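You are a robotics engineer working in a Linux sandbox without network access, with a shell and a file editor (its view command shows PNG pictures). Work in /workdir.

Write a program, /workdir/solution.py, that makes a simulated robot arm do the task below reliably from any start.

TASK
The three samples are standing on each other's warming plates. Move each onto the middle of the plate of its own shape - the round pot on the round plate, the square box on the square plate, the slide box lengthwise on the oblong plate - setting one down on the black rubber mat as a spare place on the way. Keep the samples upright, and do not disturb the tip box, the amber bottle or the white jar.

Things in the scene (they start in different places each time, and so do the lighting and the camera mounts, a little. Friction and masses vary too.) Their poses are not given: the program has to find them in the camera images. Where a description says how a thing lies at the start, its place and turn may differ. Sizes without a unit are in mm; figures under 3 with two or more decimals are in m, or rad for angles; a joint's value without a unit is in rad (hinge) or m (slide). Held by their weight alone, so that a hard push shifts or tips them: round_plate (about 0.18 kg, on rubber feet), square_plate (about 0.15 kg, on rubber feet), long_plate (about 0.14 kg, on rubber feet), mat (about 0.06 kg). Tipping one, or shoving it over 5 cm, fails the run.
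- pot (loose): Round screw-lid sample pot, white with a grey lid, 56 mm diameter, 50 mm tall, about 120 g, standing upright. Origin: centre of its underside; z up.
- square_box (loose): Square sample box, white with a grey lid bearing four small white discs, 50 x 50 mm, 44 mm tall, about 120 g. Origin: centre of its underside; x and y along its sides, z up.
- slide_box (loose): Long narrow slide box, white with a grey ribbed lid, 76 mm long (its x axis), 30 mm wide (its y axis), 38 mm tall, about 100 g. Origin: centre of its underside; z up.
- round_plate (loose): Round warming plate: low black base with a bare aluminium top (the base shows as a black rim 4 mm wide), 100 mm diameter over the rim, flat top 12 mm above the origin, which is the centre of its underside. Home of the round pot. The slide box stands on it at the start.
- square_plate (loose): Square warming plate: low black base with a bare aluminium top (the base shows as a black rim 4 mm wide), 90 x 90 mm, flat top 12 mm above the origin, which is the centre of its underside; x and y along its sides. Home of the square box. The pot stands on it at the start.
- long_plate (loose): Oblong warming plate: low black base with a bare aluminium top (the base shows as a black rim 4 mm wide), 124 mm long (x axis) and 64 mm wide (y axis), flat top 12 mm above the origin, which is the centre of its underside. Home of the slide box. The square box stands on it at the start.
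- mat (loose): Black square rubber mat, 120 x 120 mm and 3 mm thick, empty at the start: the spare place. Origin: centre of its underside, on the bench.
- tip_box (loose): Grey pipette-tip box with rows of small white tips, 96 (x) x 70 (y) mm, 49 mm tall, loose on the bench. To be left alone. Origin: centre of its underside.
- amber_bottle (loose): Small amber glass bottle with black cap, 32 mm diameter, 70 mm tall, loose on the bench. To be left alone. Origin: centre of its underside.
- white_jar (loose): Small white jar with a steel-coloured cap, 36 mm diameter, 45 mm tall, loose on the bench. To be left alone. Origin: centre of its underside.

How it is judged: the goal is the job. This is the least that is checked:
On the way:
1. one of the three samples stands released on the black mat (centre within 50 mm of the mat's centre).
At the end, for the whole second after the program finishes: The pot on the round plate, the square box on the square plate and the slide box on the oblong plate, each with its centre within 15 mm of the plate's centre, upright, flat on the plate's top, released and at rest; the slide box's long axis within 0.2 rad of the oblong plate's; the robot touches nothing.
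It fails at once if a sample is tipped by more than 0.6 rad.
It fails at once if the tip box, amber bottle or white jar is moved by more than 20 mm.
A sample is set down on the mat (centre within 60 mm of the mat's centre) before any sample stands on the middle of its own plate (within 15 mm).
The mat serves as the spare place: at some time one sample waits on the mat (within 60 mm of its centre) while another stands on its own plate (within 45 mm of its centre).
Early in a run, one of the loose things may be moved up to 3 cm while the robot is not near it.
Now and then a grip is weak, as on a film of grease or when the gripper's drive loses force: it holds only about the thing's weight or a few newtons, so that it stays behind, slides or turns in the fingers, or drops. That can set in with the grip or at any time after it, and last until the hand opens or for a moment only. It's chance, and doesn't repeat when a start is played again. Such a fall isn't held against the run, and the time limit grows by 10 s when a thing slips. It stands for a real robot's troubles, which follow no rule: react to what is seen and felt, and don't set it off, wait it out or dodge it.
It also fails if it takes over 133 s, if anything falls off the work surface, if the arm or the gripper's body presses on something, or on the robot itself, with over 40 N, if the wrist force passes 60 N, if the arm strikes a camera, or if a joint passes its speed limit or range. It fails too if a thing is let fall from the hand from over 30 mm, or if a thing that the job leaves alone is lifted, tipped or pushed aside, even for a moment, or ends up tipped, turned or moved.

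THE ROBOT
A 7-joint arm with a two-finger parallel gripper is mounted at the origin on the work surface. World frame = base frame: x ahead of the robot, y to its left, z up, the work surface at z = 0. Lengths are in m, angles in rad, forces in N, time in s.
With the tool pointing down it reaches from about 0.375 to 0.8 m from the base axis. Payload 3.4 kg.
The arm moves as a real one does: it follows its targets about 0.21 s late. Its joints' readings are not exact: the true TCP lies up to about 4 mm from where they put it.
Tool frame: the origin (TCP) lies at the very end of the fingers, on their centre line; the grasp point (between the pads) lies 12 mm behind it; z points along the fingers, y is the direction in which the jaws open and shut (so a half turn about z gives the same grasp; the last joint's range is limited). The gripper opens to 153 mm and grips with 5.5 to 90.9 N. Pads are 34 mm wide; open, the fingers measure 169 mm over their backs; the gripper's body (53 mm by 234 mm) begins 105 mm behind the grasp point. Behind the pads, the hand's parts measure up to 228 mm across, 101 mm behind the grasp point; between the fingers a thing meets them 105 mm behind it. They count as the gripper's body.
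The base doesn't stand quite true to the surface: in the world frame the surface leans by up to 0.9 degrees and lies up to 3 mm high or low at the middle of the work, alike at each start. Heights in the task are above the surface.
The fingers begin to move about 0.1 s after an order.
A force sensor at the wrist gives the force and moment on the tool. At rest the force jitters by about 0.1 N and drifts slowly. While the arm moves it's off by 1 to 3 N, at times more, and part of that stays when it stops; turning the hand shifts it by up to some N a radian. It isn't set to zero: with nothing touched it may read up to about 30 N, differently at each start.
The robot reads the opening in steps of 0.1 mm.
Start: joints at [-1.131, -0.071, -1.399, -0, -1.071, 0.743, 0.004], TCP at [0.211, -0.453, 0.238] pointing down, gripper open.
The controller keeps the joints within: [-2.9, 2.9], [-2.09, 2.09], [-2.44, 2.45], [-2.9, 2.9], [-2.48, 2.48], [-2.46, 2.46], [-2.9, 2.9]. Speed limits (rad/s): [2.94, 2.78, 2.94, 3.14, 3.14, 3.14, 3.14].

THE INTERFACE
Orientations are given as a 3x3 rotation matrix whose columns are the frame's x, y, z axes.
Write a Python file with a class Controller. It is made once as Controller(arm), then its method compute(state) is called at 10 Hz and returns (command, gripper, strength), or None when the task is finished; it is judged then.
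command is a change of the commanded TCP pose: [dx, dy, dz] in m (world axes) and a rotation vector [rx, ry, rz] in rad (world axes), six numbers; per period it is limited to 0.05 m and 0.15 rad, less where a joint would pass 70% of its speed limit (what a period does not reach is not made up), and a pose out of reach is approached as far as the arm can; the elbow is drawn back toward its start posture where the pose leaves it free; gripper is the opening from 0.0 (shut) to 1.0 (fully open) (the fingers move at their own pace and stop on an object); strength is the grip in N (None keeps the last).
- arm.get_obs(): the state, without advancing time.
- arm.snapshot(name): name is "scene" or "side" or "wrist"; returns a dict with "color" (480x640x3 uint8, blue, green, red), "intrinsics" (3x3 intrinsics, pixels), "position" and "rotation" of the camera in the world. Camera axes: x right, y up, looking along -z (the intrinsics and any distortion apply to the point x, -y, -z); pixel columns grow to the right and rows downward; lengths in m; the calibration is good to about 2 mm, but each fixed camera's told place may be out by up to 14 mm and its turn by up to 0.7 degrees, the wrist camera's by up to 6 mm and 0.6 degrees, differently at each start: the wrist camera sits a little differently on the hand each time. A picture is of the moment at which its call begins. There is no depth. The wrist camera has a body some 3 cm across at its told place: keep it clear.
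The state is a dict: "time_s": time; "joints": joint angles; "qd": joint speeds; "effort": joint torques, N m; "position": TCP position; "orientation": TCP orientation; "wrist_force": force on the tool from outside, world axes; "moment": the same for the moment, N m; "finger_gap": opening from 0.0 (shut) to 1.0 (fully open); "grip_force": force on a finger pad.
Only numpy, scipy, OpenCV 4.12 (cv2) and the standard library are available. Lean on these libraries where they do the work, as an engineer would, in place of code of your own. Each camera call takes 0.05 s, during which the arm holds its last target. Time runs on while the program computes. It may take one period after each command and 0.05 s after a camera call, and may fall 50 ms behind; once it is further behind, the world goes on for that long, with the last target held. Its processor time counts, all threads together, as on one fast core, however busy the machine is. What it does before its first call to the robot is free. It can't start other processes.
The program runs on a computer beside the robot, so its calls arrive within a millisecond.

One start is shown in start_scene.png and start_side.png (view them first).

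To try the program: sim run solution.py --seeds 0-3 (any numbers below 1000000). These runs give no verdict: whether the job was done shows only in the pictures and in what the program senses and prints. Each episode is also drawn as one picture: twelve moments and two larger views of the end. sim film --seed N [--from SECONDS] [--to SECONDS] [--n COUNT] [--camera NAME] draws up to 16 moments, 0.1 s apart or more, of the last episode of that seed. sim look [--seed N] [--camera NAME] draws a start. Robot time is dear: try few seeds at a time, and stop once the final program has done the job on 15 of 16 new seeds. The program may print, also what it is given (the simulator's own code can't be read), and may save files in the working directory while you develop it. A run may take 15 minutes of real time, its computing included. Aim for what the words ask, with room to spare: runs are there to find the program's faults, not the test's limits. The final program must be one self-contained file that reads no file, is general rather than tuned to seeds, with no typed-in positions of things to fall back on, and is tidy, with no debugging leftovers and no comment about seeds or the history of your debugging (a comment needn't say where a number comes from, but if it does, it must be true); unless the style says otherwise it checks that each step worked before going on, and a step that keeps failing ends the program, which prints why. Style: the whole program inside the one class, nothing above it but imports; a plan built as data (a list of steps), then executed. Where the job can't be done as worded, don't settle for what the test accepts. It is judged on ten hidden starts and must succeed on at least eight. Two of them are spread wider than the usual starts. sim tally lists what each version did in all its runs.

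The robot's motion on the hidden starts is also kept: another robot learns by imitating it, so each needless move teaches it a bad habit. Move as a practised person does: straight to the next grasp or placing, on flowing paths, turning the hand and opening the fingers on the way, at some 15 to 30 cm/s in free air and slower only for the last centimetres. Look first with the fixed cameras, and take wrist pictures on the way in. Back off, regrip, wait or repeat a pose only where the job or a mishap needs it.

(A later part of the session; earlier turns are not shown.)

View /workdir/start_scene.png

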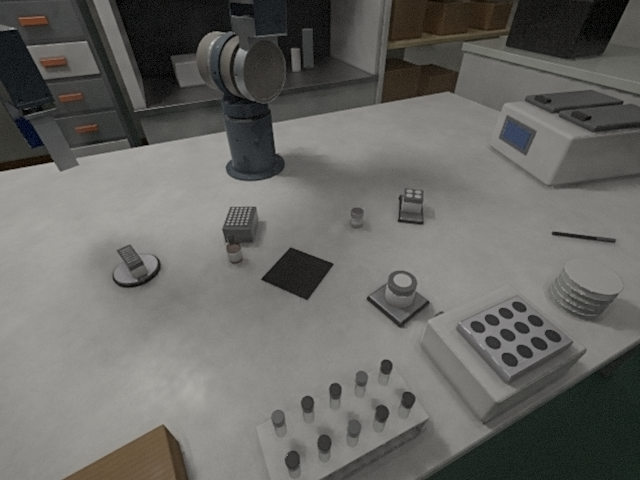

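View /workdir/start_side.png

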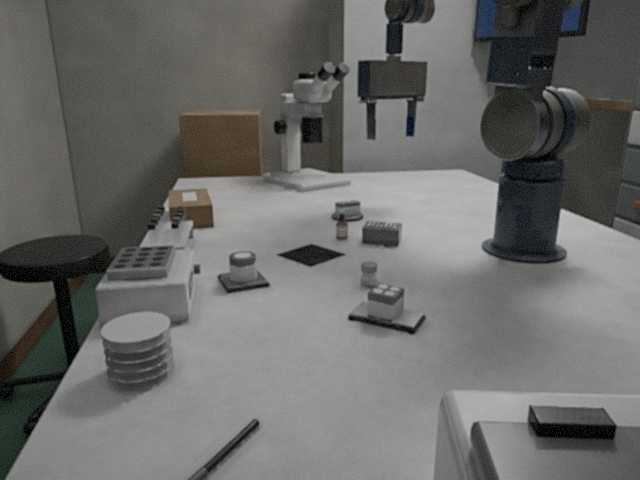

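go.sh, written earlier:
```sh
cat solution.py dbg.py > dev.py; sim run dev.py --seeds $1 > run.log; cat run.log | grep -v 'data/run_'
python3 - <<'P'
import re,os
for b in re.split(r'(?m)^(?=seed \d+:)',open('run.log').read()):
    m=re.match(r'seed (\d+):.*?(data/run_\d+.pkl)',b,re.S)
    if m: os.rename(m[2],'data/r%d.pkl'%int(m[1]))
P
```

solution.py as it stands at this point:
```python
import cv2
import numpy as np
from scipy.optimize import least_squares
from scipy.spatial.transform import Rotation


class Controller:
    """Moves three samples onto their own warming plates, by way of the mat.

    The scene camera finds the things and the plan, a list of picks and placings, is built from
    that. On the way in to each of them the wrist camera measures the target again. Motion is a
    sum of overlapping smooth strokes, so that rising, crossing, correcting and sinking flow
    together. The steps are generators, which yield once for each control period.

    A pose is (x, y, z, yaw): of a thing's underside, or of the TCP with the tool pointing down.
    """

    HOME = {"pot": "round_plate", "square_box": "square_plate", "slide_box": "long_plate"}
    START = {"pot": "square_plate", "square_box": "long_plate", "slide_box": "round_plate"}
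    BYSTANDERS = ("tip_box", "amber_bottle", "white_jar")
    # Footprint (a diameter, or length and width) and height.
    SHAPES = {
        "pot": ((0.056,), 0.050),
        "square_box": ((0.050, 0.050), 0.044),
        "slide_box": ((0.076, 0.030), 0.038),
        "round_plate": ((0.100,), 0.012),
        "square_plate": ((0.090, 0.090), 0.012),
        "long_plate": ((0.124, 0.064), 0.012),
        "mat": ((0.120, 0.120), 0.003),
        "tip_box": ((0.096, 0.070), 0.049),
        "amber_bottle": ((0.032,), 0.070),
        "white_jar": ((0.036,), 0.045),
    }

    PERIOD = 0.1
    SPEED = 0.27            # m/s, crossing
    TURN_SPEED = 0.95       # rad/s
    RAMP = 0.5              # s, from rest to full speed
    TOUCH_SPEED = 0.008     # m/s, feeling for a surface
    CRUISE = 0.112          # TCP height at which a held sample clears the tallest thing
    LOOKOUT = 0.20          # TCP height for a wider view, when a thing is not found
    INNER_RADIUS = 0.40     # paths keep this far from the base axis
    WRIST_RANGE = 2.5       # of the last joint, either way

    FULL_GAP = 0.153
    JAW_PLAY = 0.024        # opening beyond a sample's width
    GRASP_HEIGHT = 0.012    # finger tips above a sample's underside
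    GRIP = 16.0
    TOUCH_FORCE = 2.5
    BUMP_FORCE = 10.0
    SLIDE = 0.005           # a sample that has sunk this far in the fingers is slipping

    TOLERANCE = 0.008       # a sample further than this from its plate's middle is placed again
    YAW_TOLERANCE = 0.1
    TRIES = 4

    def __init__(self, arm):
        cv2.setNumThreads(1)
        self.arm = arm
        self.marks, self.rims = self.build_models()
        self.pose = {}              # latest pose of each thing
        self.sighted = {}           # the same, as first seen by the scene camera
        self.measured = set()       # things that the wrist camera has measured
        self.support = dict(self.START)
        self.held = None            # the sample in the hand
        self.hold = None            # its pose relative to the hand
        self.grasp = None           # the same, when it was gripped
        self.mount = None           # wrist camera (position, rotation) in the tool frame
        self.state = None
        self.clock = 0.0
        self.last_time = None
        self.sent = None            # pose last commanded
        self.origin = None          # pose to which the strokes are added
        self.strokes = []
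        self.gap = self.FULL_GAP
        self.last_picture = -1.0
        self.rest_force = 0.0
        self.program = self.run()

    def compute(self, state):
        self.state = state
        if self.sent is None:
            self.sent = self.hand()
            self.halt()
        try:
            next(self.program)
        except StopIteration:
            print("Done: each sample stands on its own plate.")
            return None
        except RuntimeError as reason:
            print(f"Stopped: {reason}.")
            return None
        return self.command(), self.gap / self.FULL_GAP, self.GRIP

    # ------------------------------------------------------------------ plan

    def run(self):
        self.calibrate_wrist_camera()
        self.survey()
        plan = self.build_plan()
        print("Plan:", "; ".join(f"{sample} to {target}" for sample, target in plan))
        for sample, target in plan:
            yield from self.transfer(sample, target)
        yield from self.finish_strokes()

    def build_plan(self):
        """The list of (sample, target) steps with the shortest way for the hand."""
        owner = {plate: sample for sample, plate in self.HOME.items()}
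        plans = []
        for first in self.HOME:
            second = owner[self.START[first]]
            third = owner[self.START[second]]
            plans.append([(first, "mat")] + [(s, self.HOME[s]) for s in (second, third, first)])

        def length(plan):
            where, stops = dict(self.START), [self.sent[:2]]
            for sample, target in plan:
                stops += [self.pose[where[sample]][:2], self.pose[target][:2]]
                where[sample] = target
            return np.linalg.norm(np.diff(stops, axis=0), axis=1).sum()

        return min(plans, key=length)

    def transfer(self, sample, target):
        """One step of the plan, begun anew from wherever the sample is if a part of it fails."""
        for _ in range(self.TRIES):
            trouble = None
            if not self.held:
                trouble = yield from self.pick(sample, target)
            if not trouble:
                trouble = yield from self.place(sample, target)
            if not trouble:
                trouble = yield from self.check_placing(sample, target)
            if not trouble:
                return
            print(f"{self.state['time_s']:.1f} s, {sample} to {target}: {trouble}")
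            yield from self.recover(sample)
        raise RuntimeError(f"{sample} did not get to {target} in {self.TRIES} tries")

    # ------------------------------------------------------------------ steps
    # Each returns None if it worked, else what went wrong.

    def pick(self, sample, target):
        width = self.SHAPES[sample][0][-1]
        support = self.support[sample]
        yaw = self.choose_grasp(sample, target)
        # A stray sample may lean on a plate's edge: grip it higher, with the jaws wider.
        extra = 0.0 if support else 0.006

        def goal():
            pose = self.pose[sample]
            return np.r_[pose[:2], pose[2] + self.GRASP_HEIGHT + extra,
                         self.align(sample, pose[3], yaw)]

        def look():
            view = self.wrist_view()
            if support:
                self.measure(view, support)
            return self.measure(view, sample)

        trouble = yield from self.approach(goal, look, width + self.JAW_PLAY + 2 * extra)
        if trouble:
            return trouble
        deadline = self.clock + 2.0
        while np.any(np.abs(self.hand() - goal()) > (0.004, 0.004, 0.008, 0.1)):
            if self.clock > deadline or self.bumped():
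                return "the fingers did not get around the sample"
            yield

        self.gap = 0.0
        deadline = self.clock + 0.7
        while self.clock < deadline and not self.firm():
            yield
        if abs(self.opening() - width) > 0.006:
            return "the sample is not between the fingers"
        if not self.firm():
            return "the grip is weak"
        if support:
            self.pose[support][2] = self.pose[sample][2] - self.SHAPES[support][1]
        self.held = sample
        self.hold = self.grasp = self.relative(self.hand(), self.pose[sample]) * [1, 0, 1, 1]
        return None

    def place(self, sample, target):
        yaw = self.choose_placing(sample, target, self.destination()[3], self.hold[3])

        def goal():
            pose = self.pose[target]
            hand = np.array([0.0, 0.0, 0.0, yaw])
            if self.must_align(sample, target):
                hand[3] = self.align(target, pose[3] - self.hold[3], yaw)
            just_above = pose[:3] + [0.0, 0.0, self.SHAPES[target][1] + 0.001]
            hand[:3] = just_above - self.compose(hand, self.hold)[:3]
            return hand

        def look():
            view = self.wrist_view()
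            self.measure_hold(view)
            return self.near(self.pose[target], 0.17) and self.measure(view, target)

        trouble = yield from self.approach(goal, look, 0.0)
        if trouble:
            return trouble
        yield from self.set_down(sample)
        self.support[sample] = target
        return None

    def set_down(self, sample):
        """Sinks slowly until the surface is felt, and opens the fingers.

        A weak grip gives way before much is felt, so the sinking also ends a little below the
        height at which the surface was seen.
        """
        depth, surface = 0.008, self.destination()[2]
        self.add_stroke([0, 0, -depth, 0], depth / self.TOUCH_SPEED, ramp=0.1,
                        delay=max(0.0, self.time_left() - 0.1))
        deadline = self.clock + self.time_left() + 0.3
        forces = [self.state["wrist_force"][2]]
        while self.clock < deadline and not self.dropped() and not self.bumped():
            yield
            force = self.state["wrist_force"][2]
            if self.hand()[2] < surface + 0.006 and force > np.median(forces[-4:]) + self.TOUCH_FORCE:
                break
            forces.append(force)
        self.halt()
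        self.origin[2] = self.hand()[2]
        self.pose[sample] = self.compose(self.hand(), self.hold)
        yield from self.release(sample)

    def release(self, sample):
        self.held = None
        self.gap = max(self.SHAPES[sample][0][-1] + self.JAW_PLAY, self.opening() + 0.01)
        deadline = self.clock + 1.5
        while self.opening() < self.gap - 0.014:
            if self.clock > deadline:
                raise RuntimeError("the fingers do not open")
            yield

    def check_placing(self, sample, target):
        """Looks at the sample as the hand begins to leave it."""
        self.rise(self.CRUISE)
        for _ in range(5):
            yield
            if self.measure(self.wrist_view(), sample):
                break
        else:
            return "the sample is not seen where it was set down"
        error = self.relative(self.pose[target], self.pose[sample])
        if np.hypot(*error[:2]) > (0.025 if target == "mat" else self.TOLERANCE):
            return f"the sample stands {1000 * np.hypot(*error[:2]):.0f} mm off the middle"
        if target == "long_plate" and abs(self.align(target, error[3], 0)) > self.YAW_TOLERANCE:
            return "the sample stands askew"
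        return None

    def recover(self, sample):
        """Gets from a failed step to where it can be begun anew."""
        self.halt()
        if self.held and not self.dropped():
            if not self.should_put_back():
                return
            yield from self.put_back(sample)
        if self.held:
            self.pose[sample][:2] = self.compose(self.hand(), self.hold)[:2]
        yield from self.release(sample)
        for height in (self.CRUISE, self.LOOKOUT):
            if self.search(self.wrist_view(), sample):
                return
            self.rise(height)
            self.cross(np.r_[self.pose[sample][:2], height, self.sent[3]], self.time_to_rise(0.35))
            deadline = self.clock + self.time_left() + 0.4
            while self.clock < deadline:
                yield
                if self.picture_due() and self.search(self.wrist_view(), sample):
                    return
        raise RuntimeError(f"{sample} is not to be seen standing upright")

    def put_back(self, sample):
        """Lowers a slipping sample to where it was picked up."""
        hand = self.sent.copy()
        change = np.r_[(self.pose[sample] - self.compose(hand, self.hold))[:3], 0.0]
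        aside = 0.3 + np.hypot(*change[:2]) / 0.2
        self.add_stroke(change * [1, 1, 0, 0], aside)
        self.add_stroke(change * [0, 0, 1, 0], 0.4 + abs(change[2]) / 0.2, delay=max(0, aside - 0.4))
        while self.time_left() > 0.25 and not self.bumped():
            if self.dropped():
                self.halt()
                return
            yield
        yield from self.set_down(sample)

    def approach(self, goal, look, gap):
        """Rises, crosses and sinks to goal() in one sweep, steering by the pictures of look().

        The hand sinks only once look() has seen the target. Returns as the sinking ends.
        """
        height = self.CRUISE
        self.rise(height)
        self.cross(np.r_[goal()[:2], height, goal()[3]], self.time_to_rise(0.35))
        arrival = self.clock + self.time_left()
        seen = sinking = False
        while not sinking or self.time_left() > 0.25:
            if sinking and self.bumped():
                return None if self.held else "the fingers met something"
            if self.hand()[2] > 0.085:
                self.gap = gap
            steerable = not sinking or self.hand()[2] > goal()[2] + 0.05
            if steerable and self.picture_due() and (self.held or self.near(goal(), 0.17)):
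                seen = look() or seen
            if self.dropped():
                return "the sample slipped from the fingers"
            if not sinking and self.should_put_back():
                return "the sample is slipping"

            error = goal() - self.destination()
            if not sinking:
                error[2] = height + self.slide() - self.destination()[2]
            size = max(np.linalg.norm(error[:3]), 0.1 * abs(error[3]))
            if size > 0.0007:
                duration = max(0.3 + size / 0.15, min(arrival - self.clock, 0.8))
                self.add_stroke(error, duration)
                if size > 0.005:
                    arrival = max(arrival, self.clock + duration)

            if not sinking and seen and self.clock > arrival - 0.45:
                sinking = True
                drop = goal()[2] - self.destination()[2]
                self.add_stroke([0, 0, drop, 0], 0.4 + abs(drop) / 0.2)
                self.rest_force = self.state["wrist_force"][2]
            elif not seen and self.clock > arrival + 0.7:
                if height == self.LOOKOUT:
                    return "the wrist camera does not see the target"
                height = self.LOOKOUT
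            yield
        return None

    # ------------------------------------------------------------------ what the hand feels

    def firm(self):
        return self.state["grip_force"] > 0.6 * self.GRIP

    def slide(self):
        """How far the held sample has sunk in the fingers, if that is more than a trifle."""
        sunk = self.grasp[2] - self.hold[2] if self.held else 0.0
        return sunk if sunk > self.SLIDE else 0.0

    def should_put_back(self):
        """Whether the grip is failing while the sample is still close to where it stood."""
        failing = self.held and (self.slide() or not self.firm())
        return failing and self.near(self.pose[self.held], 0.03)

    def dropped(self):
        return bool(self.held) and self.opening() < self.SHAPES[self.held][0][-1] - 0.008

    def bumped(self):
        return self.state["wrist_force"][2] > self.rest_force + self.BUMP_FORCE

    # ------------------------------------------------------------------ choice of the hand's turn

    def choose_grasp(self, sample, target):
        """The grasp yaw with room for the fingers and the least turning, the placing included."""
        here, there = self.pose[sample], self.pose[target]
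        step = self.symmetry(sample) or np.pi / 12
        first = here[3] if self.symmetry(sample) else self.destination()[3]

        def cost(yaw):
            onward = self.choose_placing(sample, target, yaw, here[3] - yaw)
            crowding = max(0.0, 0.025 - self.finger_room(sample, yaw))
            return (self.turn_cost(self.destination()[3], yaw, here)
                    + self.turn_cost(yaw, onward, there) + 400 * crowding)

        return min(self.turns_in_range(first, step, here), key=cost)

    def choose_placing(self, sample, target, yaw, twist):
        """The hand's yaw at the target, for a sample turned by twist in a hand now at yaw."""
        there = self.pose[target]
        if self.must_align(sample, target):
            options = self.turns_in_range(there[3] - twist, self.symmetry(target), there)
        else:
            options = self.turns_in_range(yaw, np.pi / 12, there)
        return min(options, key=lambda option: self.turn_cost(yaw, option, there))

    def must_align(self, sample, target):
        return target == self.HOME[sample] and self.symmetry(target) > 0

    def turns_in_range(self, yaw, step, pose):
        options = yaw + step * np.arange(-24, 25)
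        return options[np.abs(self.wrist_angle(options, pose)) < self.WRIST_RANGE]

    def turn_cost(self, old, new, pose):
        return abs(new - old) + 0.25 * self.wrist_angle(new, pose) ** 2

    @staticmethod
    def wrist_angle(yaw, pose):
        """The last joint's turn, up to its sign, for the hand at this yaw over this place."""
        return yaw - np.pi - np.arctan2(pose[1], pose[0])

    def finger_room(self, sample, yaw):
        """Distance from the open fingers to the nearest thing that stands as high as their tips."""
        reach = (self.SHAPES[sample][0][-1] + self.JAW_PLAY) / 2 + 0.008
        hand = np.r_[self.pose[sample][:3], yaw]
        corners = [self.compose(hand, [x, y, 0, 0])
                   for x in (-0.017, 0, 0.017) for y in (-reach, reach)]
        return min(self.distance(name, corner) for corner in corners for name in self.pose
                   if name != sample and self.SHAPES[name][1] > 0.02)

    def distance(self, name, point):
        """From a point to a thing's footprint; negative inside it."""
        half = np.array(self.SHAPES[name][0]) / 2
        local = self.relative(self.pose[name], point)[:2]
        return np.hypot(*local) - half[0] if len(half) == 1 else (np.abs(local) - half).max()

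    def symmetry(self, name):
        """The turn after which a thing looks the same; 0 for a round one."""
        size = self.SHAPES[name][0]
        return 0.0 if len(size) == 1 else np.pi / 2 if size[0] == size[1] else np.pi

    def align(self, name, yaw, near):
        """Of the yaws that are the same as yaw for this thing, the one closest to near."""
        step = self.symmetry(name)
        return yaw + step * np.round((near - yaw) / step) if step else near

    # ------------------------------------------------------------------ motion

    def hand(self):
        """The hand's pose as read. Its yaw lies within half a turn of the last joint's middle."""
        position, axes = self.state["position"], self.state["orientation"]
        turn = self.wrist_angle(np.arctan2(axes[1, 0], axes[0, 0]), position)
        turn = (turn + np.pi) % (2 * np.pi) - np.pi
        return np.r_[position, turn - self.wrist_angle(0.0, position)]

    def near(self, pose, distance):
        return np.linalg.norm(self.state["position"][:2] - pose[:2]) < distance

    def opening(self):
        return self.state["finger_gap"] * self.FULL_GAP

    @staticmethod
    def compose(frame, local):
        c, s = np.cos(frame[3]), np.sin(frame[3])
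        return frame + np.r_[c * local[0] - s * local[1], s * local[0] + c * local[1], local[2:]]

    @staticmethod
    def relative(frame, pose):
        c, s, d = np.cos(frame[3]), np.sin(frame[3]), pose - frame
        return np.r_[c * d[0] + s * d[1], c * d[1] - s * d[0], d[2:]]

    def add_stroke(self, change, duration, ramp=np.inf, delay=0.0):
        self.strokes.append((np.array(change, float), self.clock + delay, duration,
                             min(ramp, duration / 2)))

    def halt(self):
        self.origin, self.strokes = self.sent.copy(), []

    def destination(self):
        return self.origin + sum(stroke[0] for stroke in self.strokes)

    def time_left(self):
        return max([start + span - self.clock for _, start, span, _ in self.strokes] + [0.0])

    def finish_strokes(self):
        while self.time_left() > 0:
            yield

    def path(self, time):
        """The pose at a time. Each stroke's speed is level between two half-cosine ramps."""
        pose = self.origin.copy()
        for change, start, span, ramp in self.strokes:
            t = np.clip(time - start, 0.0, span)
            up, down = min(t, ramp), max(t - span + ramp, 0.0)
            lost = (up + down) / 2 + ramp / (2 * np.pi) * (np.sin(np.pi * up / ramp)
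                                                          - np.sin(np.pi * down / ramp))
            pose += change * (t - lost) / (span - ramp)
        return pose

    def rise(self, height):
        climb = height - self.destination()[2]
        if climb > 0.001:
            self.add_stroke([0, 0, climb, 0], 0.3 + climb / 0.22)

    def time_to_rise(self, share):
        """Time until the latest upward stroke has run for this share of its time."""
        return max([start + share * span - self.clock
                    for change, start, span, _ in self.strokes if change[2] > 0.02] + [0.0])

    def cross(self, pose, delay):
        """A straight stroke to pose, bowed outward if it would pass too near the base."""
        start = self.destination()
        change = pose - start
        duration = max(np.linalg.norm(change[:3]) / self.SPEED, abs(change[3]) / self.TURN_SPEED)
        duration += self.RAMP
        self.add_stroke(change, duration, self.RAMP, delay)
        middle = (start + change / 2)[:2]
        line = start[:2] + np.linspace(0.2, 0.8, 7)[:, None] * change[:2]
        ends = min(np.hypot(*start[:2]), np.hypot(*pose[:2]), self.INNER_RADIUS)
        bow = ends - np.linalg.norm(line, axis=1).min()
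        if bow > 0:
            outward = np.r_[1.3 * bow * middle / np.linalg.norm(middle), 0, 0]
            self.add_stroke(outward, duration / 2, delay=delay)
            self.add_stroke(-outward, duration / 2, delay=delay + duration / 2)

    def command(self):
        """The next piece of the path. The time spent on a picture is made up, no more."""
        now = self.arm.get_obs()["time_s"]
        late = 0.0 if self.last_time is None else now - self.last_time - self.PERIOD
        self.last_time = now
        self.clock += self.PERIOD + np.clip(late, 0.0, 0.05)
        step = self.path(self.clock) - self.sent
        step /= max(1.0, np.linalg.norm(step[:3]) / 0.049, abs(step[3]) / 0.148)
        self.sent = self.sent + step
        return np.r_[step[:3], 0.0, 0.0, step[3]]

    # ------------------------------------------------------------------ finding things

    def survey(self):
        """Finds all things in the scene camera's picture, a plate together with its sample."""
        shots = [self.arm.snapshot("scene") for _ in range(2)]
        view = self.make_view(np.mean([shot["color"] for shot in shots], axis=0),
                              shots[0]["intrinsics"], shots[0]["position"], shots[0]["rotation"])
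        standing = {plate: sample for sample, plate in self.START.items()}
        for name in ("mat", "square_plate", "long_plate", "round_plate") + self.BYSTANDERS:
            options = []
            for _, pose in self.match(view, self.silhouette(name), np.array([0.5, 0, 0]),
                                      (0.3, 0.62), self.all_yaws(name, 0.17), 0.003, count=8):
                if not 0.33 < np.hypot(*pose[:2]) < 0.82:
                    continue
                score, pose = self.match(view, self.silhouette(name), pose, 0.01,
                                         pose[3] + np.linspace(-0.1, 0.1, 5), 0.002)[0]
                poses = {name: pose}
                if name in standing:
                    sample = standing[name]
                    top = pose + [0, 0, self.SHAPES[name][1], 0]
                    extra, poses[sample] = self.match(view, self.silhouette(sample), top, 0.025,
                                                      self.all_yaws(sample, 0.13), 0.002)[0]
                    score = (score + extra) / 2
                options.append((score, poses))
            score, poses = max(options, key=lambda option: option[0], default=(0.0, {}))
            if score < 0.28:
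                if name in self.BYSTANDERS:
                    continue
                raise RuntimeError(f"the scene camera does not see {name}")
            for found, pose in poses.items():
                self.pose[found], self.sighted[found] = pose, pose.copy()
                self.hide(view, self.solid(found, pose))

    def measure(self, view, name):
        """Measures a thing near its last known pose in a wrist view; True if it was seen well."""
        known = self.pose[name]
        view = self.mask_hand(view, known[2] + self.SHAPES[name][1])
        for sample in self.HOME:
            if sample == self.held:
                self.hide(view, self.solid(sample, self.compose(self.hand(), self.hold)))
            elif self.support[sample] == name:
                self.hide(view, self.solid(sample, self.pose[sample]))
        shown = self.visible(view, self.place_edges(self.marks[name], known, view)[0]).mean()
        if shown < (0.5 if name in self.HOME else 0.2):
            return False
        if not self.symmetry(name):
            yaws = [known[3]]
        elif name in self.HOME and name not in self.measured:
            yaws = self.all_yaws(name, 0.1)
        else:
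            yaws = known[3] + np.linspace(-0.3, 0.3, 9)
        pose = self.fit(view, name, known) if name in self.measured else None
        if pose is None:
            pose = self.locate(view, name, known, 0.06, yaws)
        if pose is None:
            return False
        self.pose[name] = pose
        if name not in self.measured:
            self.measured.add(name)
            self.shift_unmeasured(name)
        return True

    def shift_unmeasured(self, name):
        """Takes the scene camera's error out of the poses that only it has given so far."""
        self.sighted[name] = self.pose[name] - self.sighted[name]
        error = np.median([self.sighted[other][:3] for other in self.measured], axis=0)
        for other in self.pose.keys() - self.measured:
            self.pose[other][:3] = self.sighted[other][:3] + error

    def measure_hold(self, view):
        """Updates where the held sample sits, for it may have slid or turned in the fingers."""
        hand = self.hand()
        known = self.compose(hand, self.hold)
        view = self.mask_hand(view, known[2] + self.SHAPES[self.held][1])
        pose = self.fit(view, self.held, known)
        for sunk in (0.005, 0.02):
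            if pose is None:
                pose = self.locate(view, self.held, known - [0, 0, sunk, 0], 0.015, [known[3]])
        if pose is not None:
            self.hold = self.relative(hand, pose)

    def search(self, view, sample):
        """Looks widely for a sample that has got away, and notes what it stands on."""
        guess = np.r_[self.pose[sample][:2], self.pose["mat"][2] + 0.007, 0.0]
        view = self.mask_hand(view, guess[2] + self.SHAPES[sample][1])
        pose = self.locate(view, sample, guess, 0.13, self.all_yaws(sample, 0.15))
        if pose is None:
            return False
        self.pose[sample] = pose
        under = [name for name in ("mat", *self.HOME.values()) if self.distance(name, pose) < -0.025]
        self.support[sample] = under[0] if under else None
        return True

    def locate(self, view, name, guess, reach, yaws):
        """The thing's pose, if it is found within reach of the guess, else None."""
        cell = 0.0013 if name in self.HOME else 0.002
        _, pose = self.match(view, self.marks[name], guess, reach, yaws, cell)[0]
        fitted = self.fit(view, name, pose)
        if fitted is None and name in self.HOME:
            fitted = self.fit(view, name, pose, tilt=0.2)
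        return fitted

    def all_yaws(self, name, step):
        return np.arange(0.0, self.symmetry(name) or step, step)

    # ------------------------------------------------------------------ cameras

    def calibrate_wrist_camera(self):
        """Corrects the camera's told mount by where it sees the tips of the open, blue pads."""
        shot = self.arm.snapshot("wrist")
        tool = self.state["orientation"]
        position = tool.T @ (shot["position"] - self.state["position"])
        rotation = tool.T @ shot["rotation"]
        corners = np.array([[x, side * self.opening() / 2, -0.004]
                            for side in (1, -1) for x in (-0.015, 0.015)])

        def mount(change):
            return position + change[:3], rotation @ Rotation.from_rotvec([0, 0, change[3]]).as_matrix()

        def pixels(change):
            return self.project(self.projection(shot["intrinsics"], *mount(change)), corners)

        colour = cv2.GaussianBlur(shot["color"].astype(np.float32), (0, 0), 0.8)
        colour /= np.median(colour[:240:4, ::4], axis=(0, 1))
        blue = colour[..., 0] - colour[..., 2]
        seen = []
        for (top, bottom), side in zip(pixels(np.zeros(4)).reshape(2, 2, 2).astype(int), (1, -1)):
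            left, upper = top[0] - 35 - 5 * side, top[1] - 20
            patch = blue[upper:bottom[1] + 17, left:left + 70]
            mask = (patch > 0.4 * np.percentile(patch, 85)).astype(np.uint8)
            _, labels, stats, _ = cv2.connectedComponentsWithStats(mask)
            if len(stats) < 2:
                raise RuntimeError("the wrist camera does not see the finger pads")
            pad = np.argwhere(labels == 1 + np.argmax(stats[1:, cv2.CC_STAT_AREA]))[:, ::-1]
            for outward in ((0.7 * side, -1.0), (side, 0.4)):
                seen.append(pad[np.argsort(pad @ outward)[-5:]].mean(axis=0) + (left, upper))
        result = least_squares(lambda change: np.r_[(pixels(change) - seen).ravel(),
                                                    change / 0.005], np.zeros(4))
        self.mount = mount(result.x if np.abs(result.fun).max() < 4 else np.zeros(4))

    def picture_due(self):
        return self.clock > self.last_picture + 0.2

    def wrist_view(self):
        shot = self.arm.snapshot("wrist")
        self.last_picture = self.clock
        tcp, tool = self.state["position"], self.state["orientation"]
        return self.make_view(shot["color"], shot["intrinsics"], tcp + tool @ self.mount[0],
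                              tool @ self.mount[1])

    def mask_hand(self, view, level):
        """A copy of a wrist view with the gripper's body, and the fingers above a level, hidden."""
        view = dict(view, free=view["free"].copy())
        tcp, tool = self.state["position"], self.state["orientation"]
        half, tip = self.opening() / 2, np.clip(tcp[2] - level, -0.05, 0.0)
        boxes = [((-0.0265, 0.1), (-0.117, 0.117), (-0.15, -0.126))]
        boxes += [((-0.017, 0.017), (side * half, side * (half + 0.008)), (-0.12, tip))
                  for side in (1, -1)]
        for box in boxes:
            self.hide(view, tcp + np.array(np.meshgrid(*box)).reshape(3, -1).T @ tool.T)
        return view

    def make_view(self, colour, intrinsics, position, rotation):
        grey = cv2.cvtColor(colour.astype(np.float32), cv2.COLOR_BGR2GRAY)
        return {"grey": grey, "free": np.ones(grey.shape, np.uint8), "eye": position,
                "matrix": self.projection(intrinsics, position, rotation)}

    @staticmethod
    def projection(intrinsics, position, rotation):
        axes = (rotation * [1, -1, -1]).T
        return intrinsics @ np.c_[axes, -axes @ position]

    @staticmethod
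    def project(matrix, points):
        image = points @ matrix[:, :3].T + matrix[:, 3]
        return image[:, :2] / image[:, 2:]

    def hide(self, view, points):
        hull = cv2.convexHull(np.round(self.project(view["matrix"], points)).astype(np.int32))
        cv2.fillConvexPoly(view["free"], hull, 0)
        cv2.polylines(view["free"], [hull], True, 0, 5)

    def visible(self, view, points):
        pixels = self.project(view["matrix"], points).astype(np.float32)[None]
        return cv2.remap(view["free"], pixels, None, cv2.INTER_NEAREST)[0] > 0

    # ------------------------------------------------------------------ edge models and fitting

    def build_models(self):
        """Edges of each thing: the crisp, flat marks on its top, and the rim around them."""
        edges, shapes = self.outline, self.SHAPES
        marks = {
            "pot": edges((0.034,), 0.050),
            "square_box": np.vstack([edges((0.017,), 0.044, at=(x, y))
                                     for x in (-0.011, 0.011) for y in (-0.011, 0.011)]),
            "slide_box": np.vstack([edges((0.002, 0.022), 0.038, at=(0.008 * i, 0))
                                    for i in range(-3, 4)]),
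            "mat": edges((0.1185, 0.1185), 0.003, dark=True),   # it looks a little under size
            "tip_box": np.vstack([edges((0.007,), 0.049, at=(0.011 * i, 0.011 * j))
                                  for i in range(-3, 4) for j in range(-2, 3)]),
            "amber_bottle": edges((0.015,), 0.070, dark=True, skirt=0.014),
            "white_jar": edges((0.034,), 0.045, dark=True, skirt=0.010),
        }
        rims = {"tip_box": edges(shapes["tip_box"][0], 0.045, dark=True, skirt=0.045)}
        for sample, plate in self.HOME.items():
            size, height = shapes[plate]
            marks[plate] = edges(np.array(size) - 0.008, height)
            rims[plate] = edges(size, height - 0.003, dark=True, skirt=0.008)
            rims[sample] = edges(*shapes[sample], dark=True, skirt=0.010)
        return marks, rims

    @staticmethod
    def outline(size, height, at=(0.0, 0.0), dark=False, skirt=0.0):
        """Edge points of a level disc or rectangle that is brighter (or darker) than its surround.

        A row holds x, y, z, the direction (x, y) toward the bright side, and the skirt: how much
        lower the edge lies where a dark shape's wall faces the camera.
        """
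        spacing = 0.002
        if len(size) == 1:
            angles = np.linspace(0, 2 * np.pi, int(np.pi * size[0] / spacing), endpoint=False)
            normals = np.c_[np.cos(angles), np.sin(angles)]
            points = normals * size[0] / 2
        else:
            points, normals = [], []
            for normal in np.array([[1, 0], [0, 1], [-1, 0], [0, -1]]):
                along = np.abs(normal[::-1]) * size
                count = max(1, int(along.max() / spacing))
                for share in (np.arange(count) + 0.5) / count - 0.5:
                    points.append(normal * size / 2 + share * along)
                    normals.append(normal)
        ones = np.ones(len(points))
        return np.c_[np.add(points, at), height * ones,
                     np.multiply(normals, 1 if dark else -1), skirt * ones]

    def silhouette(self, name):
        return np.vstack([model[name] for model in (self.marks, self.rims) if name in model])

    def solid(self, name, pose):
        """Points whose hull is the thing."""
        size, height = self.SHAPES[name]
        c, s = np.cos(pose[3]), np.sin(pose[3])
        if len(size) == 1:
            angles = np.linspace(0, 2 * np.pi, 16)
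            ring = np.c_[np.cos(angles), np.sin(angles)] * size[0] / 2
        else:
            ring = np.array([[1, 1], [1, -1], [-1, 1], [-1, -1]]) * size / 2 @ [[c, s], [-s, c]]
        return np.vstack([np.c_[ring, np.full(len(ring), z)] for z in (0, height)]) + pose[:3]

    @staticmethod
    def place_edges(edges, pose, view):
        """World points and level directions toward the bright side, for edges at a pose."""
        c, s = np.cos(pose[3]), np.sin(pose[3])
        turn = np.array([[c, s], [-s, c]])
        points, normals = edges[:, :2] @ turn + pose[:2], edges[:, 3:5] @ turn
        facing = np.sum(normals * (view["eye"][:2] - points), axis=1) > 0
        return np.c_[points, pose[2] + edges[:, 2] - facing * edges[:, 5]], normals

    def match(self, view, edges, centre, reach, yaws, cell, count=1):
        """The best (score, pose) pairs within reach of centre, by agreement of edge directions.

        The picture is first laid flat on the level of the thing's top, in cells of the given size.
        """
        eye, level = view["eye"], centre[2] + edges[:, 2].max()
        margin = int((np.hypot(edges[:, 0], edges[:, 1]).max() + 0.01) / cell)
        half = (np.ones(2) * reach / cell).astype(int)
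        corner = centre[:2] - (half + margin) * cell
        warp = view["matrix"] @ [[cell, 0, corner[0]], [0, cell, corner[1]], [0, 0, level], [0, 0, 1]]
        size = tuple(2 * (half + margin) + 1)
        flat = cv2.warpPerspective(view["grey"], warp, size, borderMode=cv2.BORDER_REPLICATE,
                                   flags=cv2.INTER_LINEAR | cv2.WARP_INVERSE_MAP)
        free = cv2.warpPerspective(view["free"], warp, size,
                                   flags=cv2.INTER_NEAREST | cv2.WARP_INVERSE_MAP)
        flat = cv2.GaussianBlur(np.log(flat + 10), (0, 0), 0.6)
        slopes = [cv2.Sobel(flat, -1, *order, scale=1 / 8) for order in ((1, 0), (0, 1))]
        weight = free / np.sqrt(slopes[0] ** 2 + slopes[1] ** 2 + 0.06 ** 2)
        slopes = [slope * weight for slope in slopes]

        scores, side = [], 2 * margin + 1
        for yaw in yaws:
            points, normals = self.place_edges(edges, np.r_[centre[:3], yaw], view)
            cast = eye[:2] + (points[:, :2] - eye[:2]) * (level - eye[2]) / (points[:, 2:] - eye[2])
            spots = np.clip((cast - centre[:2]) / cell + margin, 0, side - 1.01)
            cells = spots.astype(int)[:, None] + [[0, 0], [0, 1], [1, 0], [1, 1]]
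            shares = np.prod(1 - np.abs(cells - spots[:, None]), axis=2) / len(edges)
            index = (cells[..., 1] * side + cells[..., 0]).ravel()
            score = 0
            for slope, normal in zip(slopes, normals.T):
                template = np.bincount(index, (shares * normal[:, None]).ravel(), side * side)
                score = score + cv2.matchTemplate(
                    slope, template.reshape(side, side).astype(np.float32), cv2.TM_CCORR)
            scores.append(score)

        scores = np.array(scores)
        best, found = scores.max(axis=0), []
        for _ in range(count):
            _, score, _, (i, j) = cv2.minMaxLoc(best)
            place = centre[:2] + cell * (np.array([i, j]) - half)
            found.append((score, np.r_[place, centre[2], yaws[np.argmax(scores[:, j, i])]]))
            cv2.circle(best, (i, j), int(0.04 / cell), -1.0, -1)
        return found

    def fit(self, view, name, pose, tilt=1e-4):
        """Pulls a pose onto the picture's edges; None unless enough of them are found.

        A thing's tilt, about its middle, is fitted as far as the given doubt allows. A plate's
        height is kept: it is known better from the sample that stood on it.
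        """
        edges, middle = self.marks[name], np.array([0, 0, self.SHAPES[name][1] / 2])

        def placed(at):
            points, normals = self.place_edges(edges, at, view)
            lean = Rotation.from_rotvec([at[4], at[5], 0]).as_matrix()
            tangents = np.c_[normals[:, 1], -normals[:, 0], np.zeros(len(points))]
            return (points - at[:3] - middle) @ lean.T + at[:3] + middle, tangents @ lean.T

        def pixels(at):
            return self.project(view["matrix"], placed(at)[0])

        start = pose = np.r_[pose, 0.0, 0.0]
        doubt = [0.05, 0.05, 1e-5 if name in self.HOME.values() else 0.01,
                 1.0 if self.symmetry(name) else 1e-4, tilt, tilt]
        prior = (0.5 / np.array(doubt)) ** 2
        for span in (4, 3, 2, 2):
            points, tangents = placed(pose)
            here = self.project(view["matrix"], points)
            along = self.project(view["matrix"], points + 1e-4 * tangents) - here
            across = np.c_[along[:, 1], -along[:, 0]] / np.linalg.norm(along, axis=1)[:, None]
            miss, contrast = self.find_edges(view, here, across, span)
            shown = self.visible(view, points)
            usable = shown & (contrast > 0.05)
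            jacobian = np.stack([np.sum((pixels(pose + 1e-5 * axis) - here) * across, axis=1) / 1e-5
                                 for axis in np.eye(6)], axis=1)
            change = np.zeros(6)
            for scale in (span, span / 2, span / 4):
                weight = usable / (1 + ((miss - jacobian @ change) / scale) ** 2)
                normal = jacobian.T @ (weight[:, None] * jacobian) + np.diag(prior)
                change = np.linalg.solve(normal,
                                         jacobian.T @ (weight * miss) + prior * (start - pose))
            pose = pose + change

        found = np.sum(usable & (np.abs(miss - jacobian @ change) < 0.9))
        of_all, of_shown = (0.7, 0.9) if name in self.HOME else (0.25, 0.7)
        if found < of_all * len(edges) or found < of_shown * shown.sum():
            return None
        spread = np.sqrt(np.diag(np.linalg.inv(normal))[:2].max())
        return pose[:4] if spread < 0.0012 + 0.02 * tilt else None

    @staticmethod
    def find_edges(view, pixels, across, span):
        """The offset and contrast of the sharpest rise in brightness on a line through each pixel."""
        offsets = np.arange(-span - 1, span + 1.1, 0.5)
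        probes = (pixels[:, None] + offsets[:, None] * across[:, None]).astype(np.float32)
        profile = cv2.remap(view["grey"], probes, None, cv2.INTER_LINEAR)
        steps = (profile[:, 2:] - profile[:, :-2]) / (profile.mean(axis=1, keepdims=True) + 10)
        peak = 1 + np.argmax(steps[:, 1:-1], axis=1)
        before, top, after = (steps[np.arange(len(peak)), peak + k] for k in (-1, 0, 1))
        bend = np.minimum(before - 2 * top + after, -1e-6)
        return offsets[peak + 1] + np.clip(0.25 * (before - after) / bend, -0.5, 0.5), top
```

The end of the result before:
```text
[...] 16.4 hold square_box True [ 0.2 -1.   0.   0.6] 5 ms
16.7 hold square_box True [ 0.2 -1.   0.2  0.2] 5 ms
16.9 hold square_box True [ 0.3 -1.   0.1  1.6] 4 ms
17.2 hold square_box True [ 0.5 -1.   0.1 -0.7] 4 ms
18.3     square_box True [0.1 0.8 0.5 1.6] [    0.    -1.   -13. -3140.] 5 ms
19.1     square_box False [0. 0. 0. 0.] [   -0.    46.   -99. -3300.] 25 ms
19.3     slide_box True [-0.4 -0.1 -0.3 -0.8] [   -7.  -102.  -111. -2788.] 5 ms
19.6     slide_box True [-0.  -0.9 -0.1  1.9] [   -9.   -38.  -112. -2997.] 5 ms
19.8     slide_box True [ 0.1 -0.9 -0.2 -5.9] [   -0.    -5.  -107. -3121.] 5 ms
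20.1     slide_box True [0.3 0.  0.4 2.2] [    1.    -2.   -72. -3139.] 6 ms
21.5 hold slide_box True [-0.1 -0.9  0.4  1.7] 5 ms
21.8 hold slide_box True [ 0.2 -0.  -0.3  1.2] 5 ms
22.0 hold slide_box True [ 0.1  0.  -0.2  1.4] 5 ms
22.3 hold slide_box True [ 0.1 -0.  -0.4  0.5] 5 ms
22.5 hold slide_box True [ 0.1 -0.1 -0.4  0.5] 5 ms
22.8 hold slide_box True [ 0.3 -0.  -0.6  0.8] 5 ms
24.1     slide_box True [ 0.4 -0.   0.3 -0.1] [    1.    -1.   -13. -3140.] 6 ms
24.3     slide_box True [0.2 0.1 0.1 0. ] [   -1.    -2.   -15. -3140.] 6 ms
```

```bash
cd /workdir; python3 - <<'E'
s=open('solution.py').read()
a='''            fitted = self.fit(view, name, pose, tilt=0.2)
        return fitted
'''
assert a in s
s=s.replace(a,'''            fitted = self.fit(view, name, pose, tilt=0.2)
        # A look-alike of another size, such as the jar's cap for the pot's lid, fits at a wrong height.
        return fitted if fitted is not None and abs(fitted[2] - guess[2]) < 0.016 else None
''')
open('solution.py','w').write(s)
E
bash go.sh 3-8
```

```text
seed 3: ran (27.57 s, 0.53 s of it while the program computed)
  peaks (forces smoothed over 0.04 s; joint_speed as a share of its limit): {'wrist_N': 26.07, 'joint_speed': 0.29}
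  printed:
    Plan: square_box to mat; slide_box to long_plate; pot to round_plate; square_box to square_plate
      8.4 placed square_box on mat err [-0.71 -0.35 -0.69  0.15] touch dz -1.3
      14.7 placed slide_box on long_plate err [-0.79 -0.59  1.57 -0.  ] touch dz 6.4
      19.9 placed pot on round_plate err [ 0.15 -0.41 -0.79  0.  ] touch dz -1.0
      25.5 placed square_box on square_plate err [ 0.44 -0.66 -0.53 -0.  ] touch dz -1.0
    Done: each sample stands on its own plate.
seed 4: ran (26.22 s, 0.57 s of it while the program computed)
  peaks (forces smoothed over 0.04 s; joint_speed as a share of its limit): {'wrist_N': 24.36, 'joint_speed': 0.37}
  printed:
    Plan: slide_box to mat; pot to round_plate; square_box to square_plate; slide_box to long_plate
      7.1 placed slide_box on mat err [ 0.11 -0.55 -0.1  -0.52] touch dz 0.3
      12.3 placed pot on round_plate err [ 1.13 -1.23 -0.02  0.  ] touch dz -0.3
      18.5 placed square_box on square_plate err [-0.05 -0.82 -0.97  0.  ] touch dz -6.4
      24.2 placed slide_box on long_plate err [ 1.39 -0.01  0.7  -0.01] touch dz -0.0
    Done: each sample stands on its own plate.
seed 5: ran (30.77 s, 0.47 s of it while the program computed)
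  peaks (forces smoothed over 0.04 s; joint_speed as a share of its limit): {'wrist_N': 22.78, 'joint_speed': 0.25}
  printed:
    Plan: pot to mat; square_box to square_plate; slide_box to long_plate; pot to round_plate
      6.8 placed pot on mat err [ 1.09 -1.07 -0.13 -0.37] touch dz 0.6
      15.1 placed square_box on square_plate err [-0.73 -0.82 -0.93 -0.  ] touch dz -1.3
      21.8 placed slide_box on long_plate err [-1.04 -0.75  2.15  0.  ] touch dz 1.1
      28.9 placed pot on round_plate err [ 1.33 -0.18 -0.24  0.  ] touch dz -0.0
    Done: each sample stands on its own plate.
seed 6: ran (25.3 s, 0.55 s of it while the program computed)
  peaks (forces smoothed over 0.04 s; joint_speed as a share of its limit): {'wrist_N': 21.24, 'joint_speed': 0.27}
  printed:
    Plan: pot to mat; square_box to square_plate; slide_box to long_plate; pot to round_plate
      6.7 placed pot on mat err [ 0.57 -0.78  0.07 -0.54] touch dz 0.1
      11.4 placed square_box on square_plate err [ 0.92 -0.71 -0.88  0.  ] touch dz -1.1
      18.2 placed slide_box on long_plate err [-0.08 -1.07  0.51  0.  ] touch dz 1.0
      23.2 placed pot on round_plate err [ 1.26 -0.96 -0.43  0.  ] touch dz -1.0
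    Done: each sample stands on its own plate.
seed 7: ran (26.17 s, 0.47 s of it while the program computed)
  peaks (forces smoothed over 0.04 s; joint_speed as a share of its limit): {'wrist_N': 21.38, 'joint_speed': 0.37}
  printed:
    Plan: square_box to mat; slide_box to long_plate; pot to round_plate; square_box to square_plate
      7.2 placed square_box on mat err [ 0.62 -0.28 -0.65 -0.49] touch dz -0.7
      13.5 placed slide_box on long_plate err [-1.32 -0.17  0.41 -0.  ] touch dz 0.3
      19.0 placed pot on round_plate err [ 0.97  0.02 -0.4   0.  ] touch dz -0.5
      24.1 placed square_box on square_plate err [ 1.08 -0.13 -1.08  0.  ] touch dz -1.2
    Done: each sample stands on its own plate.
seed 8: ran (26.56 s, 0.81 s of it while the program computed)
  peaks (forces smoothed over 0.04 s; joint_speed as a share of its limit): {'wrist_N': 26.98, 'joint_speed': 0.28}
  printed:
    Plan: square_box to mat; slide_box to long_plate; pot to round_plate; square_box to square_plate
      6.6 placed square_box on mat err [ 0.22 -0.71  0.27 -0.04] touch dz 0.0
      12.2 placed slide_box on long_plate err [-1.32  0.55  1.78 -0.  ] touch dz 1.3
      18.7 placed pot on round_plate err [ 1.07 -0.2   0.4   0.  ] touch dz 0.1
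      24.5 placed square_box on square_plate err [ 0.78 -0.77 -0.32 -0.  ] touch dz -0.5
    Done: each sample stands on its own plate.
seed 3 drawn, picture: /workdir/pics/film_38_3.png
seed 4 drawn, picture: /workdir/pics/film_38_4.png
seed 5 drawn, picture: /workdir/pics/film_38_5.png
seed 6 drawn, picture: /workdir/pics/film_38_6.png
seed 7 drawn, picture: /workdir/pics/film_38_7.png
seed 8 drawn, picture: /workdir/pics/film_38_8.png
6 run
```

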